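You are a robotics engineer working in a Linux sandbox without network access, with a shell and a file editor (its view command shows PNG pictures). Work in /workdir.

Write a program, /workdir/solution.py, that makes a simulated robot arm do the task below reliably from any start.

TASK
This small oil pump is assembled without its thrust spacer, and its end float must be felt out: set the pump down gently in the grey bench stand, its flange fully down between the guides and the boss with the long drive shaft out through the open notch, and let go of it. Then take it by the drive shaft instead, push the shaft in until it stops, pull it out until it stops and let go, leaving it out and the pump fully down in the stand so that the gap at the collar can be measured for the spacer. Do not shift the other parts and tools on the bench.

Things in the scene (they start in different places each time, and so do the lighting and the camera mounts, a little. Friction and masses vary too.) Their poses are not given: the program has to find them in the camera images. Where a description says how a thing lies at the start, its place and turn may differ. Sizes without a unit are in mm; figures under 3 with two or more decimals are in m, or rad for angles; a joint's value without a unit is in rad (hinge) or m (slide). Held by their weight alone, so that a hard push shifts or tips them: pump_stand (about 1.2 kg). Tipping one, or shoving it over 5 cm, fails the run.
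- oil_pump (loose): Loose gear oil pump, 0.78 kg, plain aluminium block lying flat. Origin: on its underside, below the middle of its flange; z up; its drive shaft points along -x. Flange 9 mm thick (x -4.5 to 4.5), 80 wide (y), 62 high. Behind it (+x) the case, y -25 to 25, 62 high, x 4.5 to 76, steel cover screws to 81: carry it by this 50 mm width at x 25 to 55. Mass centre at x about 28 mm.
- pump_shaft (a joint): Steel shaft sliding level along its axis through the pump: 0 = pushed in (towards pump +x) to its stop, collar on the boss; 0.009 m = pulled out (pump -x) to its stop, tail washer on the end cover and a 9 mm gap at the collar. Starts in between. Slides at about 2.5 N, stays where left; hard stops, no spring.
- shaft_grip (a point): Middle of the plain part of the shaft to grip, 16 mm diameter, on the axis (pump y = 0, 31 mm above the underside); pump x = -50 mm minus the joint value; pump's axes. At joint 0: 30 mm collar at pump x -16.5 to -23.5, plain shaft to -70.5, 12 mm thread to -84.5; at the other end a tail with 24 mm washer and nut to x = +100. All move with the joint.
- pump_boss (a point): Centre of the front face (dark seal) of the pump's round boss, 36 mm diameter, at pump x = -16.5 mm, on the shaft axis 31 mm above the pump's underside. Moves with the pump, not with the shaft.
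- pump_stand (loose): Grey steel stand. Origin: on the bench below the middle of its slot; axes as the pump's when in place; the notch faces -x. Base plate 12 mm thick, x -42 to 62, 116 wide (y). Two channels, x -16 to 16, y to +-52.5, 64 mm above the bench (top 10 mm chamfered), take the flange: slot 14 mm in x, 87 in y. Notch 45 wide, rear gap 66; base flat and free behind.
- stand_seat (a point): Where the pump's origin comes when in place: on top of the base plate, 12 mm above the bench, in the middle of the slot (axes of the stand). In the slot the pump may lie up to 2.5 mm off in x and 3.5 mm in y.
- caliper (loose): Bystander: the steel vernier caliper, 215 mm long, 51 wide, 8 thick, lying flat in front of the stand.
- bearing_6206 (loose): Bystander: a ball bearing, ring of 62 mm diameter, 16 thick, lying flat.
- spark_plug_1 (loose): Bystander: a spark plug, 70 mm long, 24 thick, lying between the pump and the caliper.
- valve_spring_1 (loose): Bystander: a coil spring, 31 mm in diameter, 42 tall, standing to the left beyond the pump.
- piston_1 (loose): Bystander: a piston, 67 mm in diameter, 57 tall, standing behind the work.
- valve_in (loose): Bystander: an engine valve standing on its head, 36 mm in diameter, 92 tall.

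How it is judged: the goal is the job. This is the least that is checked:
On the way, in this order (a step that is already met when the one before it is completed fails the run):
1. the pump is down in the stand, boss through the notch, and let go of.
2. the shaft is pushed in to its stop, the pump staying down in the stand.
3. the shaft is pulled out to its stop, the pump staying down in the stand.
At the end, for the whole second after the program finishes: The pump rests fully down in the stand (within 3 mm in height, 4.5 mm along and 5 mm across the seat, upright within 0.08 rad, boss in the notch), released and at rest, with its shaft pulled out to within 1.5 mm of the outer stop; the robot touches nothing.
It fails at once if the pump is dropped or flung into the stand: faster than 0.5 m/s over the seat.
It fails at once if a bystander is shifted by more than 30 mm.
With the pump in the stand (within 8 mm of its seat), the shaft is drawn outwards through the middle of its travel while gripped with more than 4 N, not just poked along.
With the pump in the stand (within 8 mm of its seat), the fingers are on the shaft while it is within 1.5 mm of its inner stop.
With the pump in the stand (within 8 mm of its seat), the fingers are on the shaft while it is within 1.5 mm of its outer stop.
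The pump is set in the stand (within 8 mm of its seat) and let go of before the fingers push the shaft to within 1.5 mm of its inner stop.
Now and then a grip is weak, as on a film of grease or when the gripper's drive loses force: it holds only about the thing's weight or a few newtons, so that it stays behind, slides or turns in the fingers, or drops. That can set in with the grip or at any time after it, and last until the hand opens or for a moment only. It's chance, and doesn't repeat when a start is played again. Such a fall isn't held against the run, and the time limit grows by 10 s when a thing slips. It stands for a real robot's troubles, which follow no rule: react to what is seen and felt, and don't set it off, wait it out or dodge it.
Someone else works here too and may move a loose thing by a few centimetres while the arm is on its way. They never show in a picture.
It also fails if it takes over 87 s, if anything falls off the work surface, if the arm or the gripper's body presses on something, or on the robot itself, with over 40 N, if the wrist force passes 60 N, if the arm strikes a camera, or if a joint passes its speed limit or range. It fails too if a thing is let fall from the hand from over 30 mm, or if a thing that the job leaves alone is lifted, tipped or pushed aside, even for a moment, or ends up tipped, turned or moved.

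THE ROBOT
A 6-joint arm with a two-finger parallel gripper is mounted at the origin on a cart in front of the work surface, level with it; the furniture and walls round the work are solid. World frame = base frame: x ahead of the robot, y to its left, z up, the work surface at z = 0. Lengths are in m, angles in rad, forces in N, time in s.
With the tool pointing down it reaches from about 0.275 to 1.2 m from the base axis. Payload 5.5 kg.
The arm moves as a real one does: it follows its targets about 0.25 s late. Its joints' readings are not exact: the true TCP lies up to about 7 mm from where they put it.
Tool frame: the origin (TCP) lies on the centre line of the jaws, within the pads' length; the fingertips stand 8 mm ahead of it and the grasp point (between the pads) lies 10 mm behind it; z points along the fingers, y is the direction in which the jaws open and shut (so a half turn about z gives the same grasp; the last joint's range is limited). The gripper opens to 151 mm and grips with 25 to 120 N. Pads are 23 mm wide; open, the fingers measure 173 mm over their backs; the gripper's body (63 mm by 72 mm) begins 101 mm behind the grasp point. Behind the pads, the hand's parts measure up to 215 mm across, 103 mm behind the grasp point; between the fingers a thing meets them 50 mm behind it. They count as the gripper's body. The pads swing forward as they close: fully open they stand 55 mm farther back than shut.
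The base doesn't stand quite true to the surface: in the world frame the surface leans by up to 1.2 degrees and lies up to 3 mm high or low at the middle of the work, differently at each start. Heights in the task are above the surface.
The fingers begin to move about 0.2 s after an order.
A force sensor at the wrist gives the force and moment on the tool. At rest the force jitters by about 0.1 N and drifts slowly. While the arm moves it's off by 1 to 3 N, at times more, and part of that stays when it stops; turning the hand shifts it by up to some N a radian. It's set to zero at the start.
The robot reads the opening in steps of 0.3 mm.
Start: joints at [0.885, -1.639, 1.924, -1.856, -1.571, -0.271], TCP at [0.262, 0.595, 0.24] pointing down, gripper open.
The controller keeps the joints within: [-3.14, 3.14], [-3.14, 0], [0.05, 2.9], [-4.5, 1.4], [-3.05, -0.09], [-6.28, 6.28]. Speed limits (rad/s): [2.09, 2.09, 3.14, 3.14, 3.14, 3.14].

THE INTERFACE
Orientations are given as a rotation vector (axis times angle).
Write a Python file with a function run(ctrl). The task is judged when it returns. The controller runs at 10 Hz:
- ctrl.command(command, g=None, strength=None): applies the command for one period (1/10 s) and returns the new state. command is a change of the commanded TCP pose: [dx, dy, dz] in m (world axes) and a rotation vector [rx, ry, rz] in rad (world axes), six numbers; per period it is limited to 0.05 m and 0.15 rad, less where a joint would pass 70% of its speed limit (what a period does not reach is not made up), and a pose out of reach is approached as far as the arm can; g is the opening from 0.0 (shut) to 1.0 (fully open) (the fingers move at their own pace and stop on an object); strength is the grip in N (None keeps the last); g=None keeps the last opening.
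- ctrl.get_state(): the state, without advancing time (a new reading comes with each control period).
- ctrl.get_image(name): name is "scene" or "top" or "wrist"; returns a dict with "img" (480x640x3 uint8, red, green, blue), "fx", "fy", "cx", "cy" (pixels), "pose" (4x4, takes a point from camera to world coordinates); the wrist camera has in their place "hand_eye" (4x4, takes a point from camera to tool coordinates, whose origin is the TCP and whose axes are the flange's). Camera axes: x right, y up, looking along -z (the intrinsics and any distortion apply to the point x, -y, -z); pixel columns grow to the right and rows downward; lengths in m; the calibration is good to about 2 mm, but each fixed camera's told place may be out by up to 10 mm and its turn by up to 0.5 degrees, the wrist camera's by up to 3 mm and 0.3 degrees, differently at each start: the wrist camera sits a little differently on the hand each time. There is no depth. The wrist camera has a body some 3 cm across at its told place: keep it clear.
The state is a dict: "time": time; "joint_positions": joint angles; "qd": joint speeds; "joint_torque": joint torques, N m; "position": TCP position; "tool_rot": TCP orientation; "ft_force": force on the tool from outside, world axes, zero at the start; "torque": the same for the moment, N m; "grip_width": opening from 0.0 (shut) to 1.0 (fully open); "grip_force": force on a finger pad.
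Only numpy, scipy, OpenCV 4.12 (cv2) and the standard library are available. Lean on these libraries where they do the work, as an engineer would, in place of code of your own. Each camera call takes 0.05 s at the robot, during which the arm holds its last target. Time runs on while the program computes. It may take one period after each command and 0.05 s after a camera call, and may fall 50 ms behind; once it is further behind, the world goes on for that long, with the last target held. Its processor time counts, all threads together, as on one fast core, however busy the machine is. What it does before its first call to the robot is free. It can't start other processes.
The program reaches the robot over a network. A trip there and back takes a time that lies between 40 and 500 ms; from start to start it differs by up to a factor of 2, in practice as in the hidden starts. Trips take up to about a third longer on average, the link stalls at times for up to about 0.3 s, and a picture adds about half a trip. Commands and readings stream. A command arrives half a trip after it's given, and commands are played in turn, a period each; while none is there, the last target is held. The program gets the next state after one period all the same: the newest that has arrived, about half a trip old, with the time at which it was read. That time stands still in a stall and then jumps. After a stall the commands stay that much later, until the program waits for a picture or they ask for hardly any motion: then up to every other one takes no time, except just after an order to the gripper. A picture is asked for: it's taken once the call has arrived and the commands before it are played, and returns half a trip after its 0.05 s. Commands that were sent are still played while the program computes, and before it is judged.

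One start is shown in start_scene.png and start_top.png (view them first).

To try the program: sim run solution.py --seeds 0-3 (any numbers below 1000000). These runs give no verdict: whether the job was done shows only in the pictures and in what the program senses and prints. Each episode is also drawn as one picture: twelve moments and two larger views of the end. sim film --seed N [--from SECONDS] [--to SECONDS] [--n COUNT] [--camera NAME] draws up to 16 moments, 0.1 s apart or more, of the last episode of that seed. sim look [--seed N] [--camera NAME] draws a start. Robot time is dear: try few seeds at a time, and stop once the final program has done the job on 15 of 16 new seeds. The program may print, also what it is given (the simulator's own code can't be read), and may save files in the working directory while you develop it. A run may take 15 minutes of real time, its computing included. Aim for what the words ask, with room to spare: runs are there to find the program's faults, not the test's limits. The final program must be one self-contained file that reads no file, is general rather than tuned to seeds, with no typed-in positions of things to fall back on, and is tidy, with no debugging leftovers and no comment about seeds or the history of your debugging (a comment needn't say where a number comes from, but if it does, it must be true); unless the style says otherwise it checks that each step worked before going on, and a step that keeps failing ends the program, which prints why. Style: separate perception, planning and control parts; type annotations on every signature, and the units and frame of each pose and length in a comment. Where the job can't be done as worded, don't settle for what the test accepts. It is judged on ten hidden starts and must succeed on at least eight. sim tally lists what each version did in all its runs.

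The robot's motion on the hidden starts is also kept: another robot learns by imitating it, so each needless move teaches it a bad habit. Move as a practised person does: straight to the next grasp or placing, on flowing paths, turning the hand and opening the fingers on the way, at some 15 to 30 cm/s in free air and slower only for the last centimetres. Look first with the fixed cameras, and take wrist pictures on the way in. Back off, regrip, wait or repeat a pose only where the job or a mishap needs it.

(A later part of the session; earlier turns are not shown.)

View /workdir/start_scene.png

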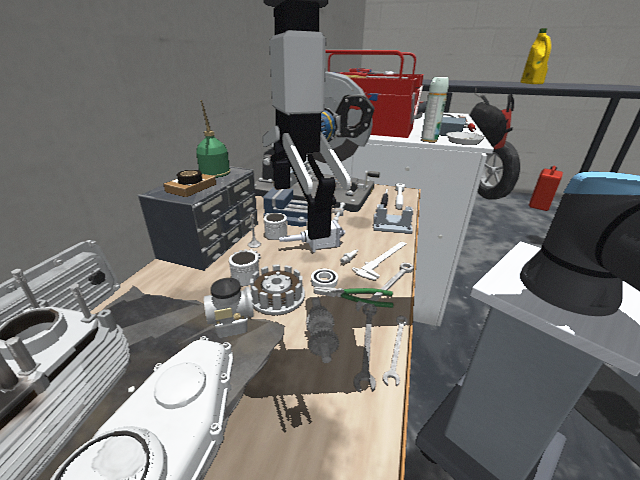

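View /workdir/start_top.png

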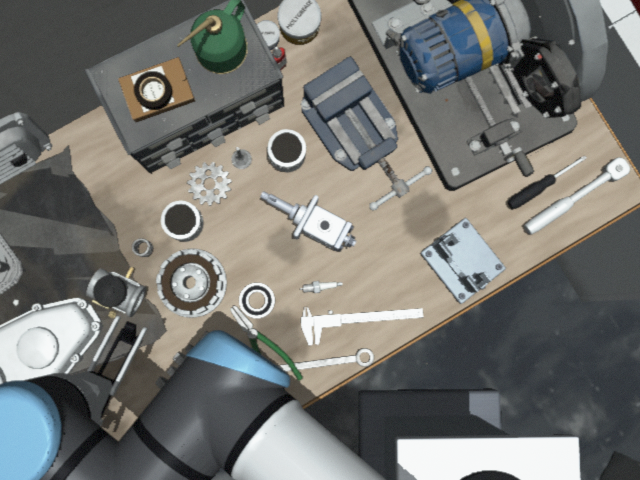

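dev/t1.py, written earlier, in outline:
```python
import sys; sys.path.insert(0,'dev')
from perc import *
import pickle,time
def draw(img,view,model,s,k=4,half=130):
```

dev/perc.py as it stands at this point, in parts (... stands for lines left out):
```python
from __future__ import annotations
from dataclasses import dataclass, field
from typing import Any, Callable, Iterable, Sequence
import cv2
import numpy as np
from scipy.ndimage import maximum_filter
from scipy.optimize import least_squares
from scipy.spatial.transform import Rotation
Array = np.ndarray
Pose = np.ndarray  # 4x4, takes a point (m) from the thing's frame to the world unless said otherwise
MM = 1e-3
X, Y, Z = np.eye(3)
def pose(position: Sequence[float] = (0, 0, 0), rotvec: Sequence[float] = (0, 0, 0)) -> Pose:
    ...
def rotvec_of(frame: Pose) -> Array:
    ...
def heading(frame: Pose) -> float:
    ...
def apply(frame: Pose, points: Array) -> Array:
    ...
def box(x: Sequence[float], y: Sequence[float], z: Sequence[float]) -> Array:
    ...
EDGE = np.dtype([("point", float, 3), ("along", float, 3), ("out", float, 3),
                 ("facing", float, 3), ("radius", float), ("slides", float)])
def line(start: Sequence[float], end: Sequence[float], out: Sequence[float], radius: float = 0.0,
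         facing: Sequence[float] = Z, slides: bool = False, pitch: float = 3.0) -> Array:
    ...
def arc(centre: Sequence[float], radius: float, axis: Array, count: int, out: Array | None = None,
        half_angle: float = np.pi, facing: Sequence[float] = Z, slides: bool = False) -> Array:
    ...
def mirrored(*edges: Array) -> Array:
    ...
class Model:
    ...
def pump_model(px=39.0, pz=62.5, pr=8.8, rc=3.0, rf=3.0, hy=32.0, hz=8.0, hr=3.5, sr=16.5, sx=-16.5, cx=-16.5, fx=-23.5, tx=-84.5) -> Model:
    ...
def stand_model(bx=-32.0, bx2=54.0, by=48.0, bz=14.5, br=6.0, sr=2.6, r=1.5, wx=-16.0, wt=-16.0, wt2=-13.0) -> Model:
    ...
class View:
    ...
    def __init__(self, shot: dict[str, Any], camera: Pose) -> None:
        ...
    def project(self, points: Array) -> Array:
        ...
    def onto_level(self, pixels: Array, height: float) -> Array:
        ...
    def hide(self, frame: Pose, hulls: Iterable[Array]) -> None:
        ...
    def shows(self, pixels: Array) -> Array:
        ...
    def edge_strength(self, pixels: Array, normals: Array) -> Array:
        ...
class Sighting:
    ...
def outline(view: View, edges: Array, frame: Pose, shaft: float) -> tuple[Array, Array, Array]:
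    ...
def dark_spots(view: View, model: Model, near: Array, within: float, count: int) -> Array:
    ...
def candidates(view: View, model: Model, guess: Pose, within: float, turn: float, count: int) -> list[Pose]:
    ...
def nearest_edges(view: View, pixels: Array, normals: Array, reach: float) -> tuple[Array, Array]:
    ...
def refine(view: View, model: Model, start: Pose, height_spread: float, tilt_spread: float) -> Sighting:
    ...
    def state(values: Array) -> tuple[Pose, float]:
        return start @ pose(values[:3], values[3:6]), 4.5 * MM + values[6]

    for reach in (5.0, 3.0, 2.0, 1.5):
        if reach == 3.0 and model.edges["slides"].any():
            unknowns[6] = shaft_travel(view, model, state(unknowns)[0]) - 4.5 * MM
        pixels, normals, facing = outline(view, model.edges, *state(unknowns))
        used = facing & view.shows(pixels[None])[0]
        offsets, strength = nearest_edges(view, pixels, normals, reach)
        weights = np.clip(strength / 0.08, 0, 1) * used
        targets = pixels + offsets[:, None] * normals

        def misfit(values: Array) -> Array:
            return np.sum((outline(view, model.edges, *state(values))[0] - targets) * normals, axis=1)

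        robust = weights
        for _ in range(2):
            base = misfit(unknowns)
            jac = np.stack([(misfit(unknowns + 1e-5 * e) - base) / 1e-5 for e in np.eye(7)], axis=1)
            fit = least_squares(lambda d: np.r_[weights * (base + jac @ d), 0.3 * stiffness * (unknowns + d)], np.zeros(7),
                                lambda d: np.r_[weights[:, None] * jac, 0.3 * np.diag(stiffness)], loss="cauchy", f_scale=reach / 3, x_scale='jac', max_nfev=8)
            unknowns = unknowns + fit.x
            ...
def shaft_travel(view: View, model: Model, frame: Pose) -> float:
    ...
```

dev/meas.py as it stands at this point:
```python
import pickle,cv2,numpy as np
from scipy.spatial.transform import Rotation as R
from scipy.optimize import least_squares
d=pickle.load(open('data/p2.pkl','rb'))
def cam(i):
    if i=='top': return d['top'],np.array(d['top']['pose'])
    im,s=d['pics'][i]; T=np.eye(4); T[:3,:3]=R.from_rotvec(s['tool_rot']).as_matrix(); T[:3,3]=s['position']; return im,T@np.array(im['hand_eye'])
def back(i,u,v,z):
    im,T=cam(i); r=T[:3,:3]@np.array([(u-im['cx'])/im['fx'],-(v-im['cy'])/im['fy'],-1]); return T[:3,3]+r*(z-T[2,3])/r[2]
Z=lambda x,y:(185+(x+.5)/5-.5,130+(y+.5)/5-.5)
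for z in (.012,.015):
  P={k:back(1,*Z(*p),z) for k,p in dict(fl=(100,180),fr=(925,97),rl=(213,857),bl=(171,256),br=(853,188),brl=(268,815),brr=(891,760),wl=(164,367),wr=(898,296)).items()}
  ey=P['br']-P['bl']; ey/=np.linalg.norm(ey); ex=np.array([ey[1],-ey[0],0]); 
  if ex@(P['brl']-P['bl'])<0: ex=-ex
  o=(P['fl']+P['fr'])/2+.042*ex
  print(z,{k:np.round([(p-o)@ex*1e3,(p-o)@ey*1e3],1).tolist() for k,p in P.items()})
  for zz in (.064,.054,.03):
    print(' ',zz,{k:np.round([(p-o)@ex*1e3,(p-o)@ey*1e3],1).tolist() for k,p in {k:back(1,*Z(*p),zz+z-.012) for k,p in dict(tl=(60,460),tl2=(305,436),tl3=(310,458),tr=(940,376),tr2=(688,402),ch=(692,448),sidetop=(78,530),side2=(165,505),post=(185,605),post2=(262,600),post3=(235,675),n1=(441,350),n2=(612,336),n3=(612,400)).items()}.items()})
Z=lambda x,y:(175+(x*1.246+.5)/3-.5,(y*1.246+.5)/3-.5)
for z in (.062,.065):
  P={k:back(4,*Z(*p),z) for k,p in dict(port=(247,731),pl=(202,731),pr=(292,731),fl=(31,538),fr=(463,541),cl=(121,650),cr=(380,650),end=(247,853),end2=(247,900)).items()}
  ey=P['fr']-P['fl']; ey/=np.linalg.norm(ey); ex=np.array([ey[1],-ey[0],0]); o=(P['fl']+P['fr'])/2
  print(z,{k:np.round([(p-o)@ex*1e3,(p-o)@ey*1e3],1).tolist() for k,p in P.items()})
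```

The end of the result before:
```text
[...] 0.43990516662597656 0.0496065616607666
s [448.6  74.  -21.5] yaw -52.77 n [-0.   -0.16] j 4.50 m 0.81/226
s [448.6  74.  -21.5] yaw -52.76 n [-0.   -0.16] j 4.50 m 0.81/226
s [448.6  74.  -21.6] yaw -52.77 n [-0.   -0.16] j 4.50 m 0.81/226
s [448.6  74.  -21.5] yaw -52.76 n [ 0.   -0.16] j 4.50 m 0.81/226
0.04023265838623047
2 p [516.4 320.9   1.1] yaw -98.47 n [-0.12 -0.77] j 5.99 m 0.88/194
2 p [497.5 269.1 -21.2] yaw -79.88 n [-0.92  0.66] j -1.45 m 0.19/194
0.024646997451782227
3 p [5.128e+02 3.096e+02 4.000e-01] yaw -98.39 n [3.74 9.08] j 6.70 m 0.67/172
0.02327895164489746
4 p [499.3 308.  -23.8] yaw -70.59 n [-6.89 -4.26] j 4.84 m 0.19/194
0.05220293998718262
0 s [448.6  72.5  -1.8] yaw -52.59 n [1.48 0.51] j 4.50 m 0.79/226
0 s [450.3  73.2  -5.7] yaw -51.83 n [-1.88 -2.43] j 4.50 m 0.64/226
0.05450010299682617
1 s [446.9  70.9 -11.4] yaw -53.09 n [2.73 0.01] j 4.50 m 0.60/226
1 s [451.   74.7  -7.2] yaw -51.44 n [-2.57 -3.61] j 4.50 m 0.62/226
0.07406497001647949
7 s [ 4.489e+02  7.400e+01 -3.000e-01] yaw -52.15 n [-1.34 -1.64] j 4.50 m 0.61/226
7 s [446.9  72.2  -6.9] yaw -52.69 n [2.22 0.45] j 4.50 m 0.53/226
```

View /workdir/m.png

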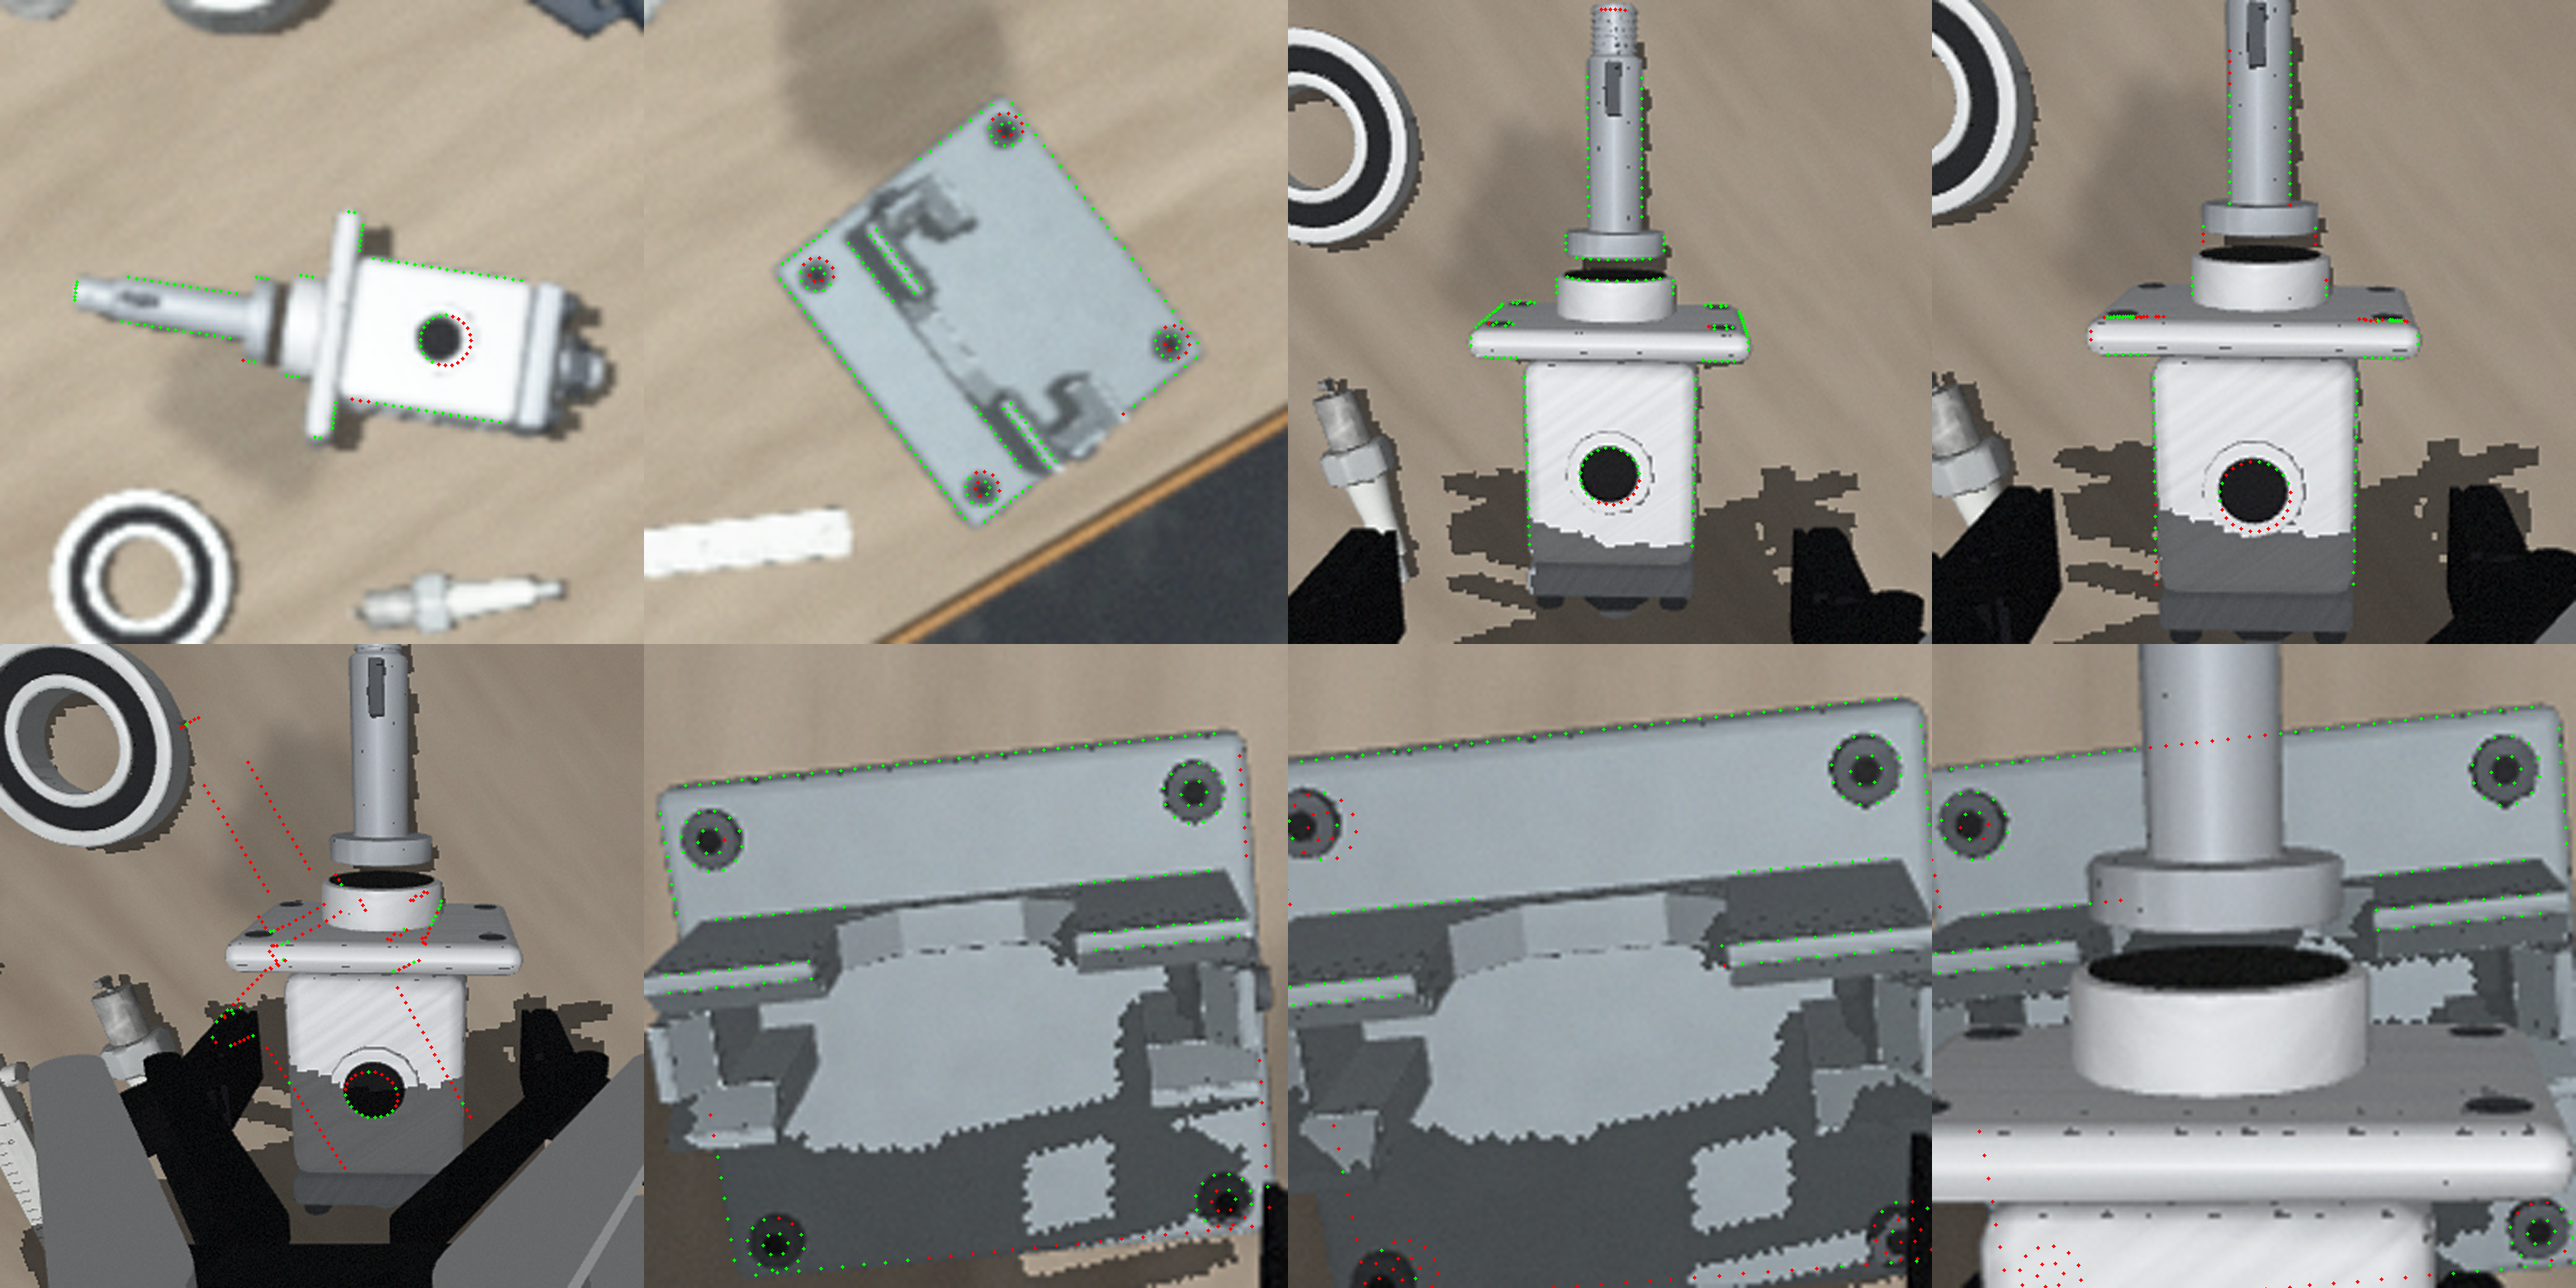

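```bash
cd /workdir; python3 - <<'E'
s=open('dev/perc.py').read()
a=s.index("        robust = weights\n"); b=s.index("    on_edge =")
s=s[:a]+'''        # Least squares on the linearised misfit, reweighted so that stray edges count for little.
        errors = misfit(unknowns)
        slope = np.stack([misfit(unknowns + 1e-5 * axis) - errors for axis in np.eye(7)], axis=1) / 1e-5
        trust = weights
        for _ in range(6):
            step = np.linalg.lstsq(np.r_[trust[:, None] * slope, np.diag(stiffness)],
                                   -np.r_[trust * errors, stiffness * unknowns], rcond=None)[0]
            trust = weights / np.hypot(1, (errors + slope @ step) / (0.3 * reach))
        unknowns = unknowns + step
'''+s[b:]
open('dev/perc.py','w').write(s)
E
cat > dev/shape.py <<'E'
import sys; sys.path.insert(0,'dev')
from t1 import *
import inspect
def fitshape(fn,views,free,fixed={},groups=None):
    # views: list of (View, frame, shaft, group); one pose per group
    base={k:v.default for k,v in inspect.signature(fn).parameters.items()}; base.update(fixed)
    G=sorted({v[3] for v in views}); x=np.r_[[base[k] for k in free],np.zeros(7*len(G))]
    F={g:[v for v in views if v[3]==g][0] for g in G}
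    def unp(x):
        M=fn(**{**base,**dict(zip(free,x))}); y=x[len(free):].reshape(-1,7)*1e-3
        return M,{g:(F[g][1]@pose(y[i,:3],y[i,3:6]),F[g][2]+y[i,6]) for i,g in enumerate(G)}
    for reach in (4,3,2,2,1.5):
        M,Pz=unp(x); T=[]
        for v,_,_,g in views:
            p,n,f=outline(v,M.edges,*Pz[g]); o,st=nearest_edges(v,p,n,reach); T.append((p+o[:,None]*n,n,np.clip(st/.08,0,1)*(f&v.shows(p[None])[0])))
        def res(x):
            M,Pz=unp(x)
            return np.r_[np.concatenate([w*np.sum((outline(v[0],M.edges,*Pz[v[3]])[0]-t)*n,1) for v,(t,n,w) in zip(views,T)]),0.1*(x[:len(free)]-[base[k] for k in free]),x[len(free):]*1e-3]
        r=least_squares(res,x,loss='cauchy',f_scale=.5,diff_step=None,max_nfev=15); x=r.x
    print({k:round(float(v),2) for k,v in zip(free,x)}, np.sqrt(np.mean(np.clip(r.fun,-1,1)**2)))
    M,Pz=unp(x)
    for g in G: print(g,show(Sighting(*Pz[g])))
    return M,Pz
if __name__=='__main__':
    d=pickle.load(open('data/p2.pkl','rb'))
    def V(i):
        im,s=d['pics'][i]; return View(im,pose(s['position'],s['tool_rot'])@np.array(im['hand_eye']))
    f=pose((.5164,.3209,.001),(0,0,np.radians(-98.47)))
    M,Pz=fitshape(pump_model,[(V(i),f,.006,0) for i in (2,3,4)],'px pz pr rc rf hy hz hr sr sx tx'.split())
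    out=[draw(d['pics'][i][0]['img'],V(i),M,Sighting(*Pz[0]),k,h) for i,k,h in((3,3,160),(4,3,160))]
    for i in (2,3,4): print(show(refine(V(i),M,f,.01,.03)))
    f=pose((.4486,.0725,0),(0,0,np.radians(-52.6)))
    M,Pz=fitshape(stand_model,[(V(i),f,.006,0) for i in (0,1)],'bx bx2 by bz br sr r wt wt2'.split())
    for i in (0,1,7): print(show(refine(V(i),M,f,.01,.03)))
    out+=[draw(d['pics'][i][0]['img'],V(i),M,Sighting(*Pz[0]),5,96) for i in(0,1)]
    cv2.imwrite('m.png',np.vstack([np.hstack(out[:2]),np.hstack(out[2:])]))
E
OMP_NUM_THREADS=1 python3 dev/shape.py
```

View /workdir/m.png

```text
{'px': 36.57, 'pz': 65.81, 'pr': 8.36, 'rc': 4.03, 'rf': 3.62, 'hy': 32.67, 'hz': 9.19, 'hr': 3.72, 'sr': 16.08, 'sx': -16.68, 'tx': -85.44} 0.4913885107323362
0 [516.7 320.4   4.5] yaw -98.39 n [-0.05 -0.66] j 6.17 m 0.00/0
[516.4 321.    4. ] yaw -98.52 n [-0.02 -0.73] j 6.17 m 0.95/194
[516.5 320.3   4.5] yaw -98.35 n [ 0.04 -0.61] j 6.10 m 0.95/194
[517.  320.2   5.2] yaw -98.37 n [ 0.13 -0.4 ] j 6.09 m 0.94/194
{'bx': -33.6, 'bx2': 58.43, 'by': 51.25, 'bz': 15.44, 'br': 6.47, 'sr': 2.43, 'r': -17.74, 'wt': -15.66, 'wt2': -12.39} 0.3125624565621439
0 [449.7  69.1 -23.7] yaw -52.55 n [ 0.83 -0.58] j 6.00 m 0.00/0
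[451.2  71.1 -13.9] yaw -52.21 n [-0.84 -0.4 ] j 4.50 m 0.69/226
[448.7  71.5  -4.2] yaw -52.61 n [-0.12  0.77] j 4.50 m 0.48/226
[448.1  72.9  -3.6] yaw -52.35 n [-0.09 -0.25] j 4.50 m 0.50/226
```

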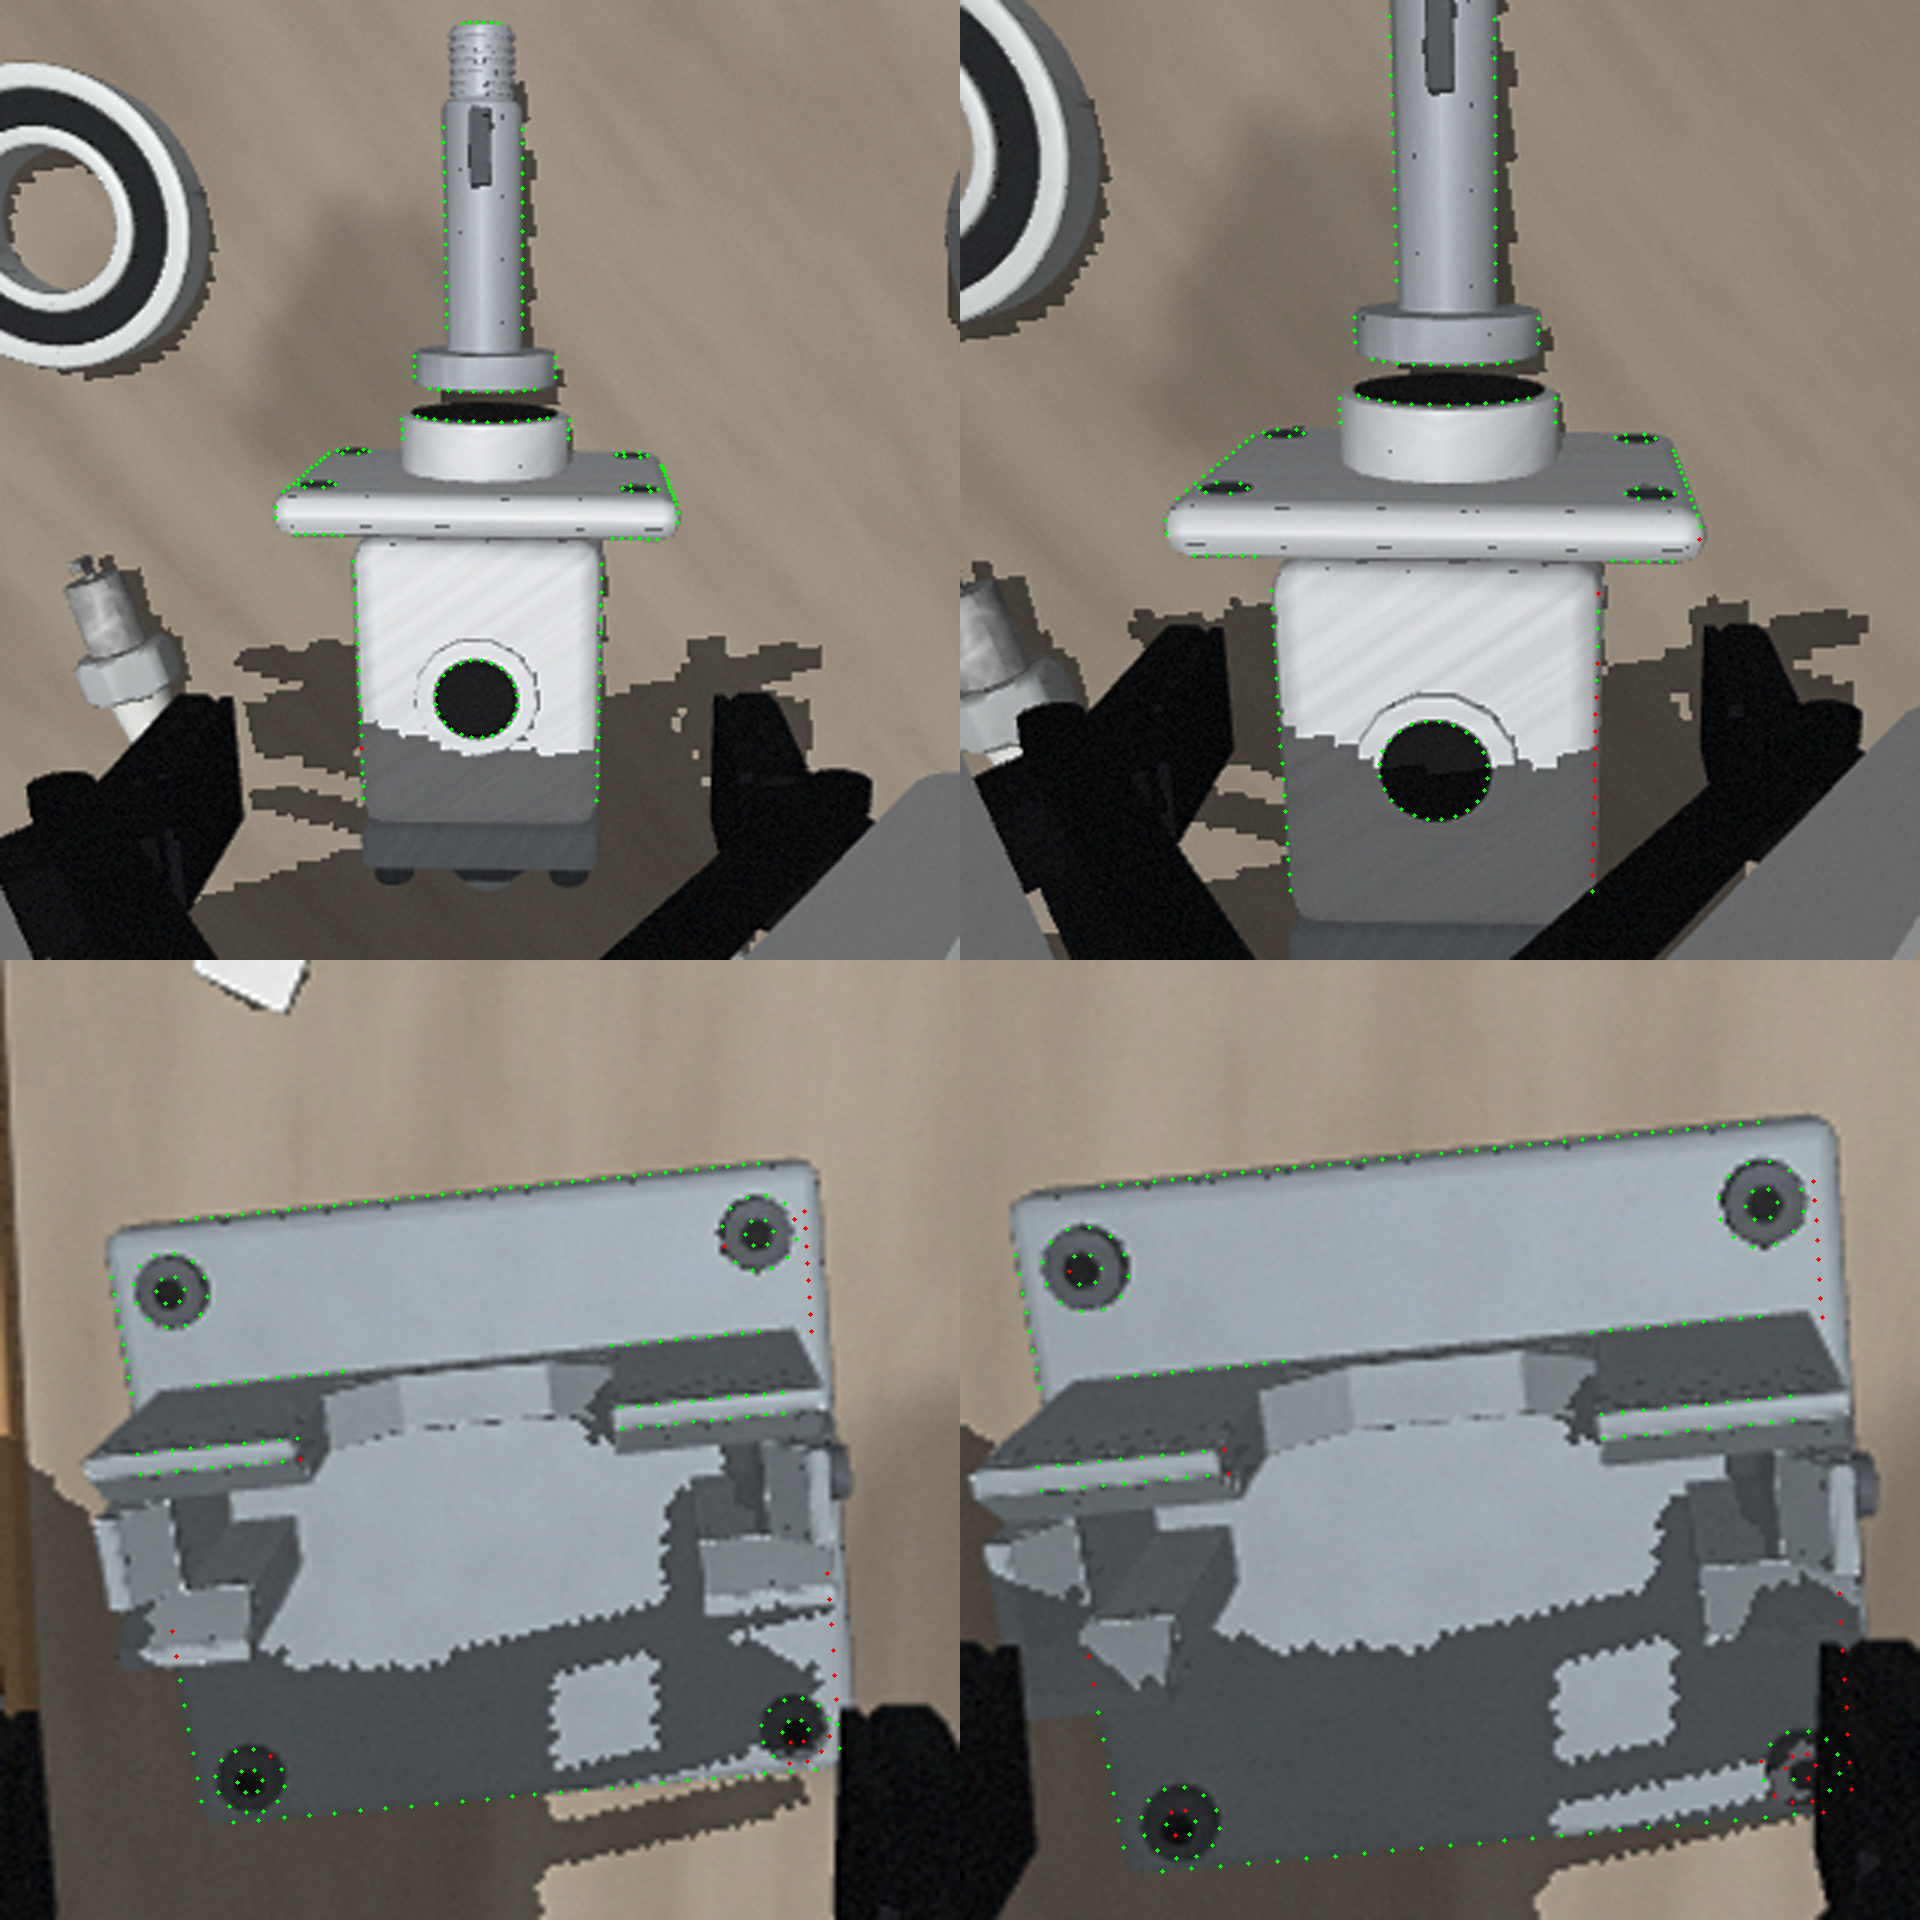

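```bash
cd /workdir; sed -i "s/'bx bx2 by bz br sr r wt wt2'.split()/'bx bx2 by bz br sr wt2'.split(),dict(r=2.)/; s/pose((.4486,.0725,0)/pose((.4486,.0725,0.001)/" dev/shape.py; OMP_NUM_THREADS=1 python3 dev/shape.py
```

View /workdir/m.png

```text
{'px': 36.57, 'pz': 65.81, 'pr': 8.36, 'rc': 4.03, 'rf': 3.62, 'hy': 32.67, 'hz': 9.19, 'hr': 3.72, 'sr': 16.08, 'sx': -16.68, 'tx': -85.44} 0.4913885107323362
0 [516.7 320.4   4.5] yaw -98.39 n [-0.05 -0.66] j 6.17 m 0.00/0
[516.4 321.    4. ] yaw -98.52 n [-0.02 -0.73] j 6.17 m 0.95/194
[516.5 320.3   4.5] yaw -98.35 n [ 0.04 -0.61] j 6.10 m 0.95/194
[517.  320.2   5.2] yaw -98.37 n [ 0.13 -0.4 ] j 6.09 m 0.94/194
{'bx': -32.38, 'bx2': 53.13, 'by': 47.78, 'bz': 14.82, 'br': 5.95, 'sr': 2.23, 'wt2': -12.85} 0.4512401442253852
0 [449.   73.4   0.9] yaw -52.45 n [-0.1   0.02] j 6.00 m 0.00/0
[449.   73.2   1.9] yaw -52.33 n [-0.28 -0.31] j 4.50 m 0.91/226
[448.9  74.5   2.6] yaw -52.45 n [-0.14 -0.42] j 4.50 m 0.88/226
[448.6  73.8   2.4] yaw -52.34 n [-0.1  -0.35] j 4.50 m 0.73/226
```

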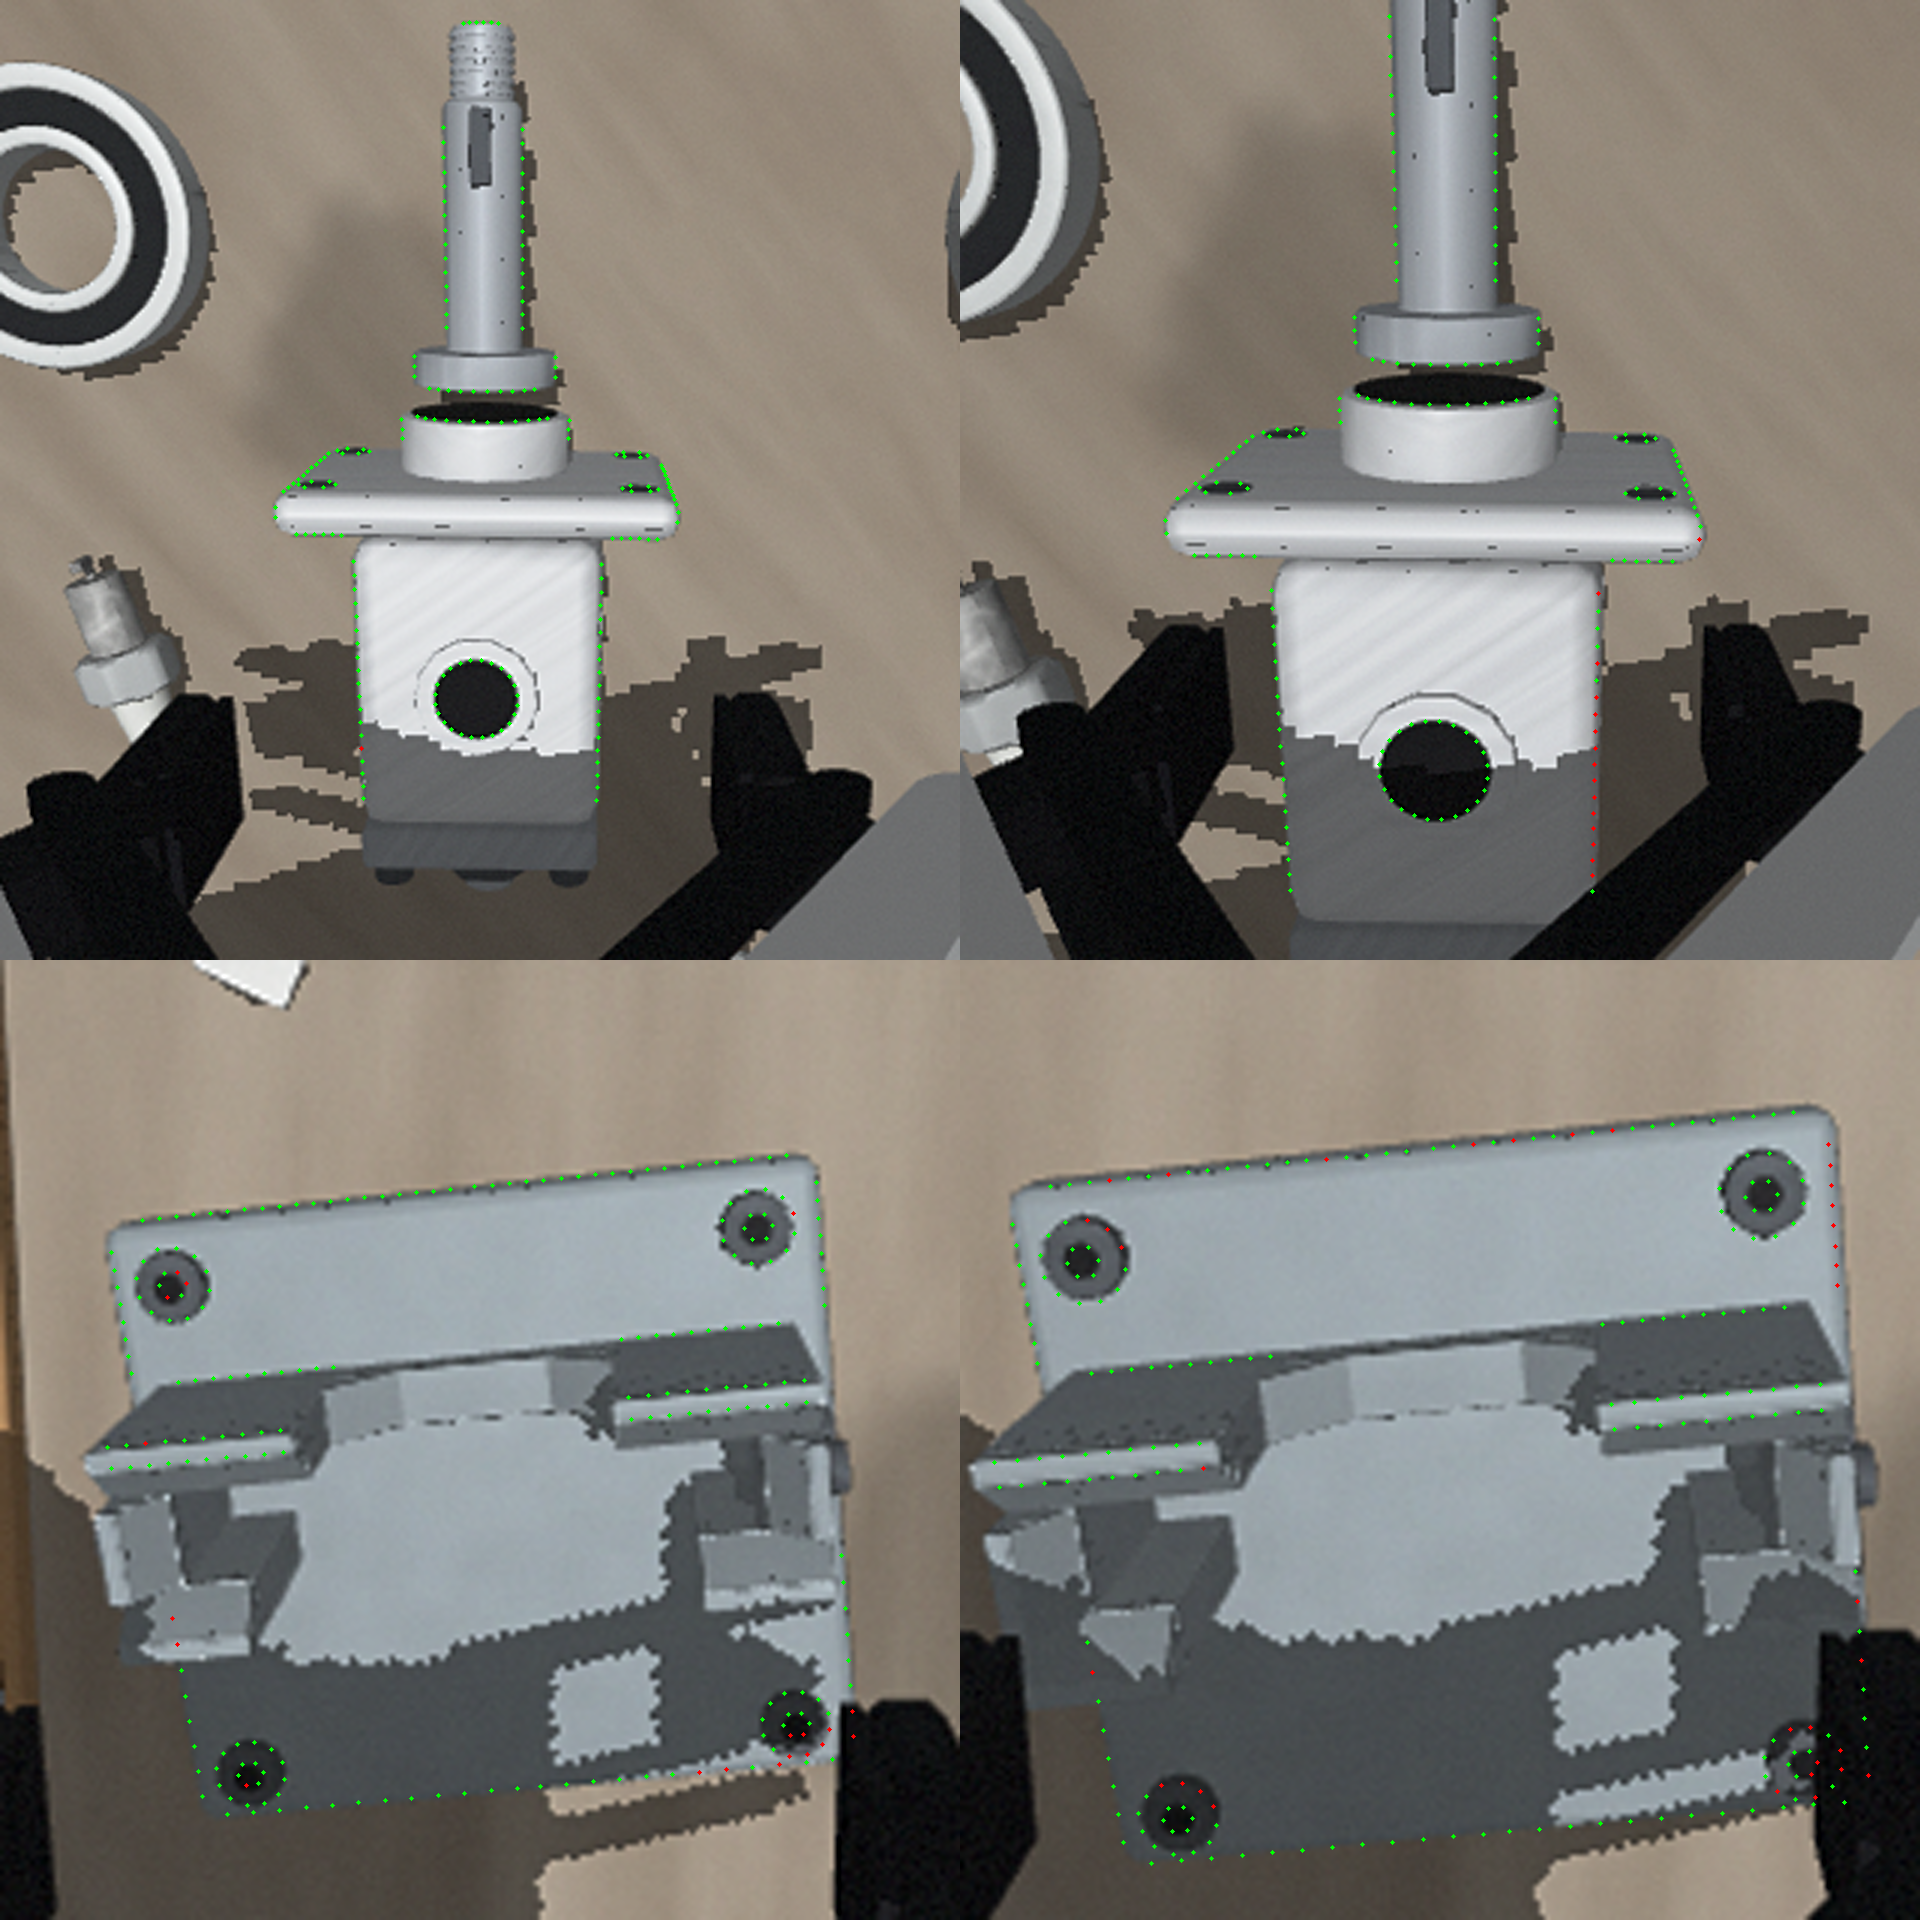

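```bash
cd /workdir; cat > dev/lag.py <<'E'
import pickle,numpy as np
from scipy.optimize import least_squares
from scipy.signal import lsim
d=pickle.load(open('data/p2.pkl','rb')); L=d['log']
for a,b,ax in ((0,34,1),(48,72,1),(86,105,2)):
  t=np.array([s['time'] for s,c in L[a:b]]); y=np.array([s['position'][ax] for s,c in L[a:b]]); c=np.array([c[ax] for s,c in L[a:b]])
  T=np.arange(0,6,.005)
  def m(p):
    u=np.interp(T,np.arange(len(c))*.1,c)-c[0]; o=lsim(([1],np.polymul([p[1],1],[p[2],1])),u,T)[1]+c[0]
    return np.interp(t-t[0]-p[0],T,o)-y
  r=least_squares(m,[.3,.1,.05]); print(r.x,np.abs(r.fun).max()*1e3)
E
python3 dev/lag.py
```

```text
[0.37511975 0.1682651  0.00470816] 1.981630019337155
[0.44893291 0.10874526 0.10871654] 0.33516770380991046
[0.29623224 0.13927923 0.13986697] 0.35807900897309036
```

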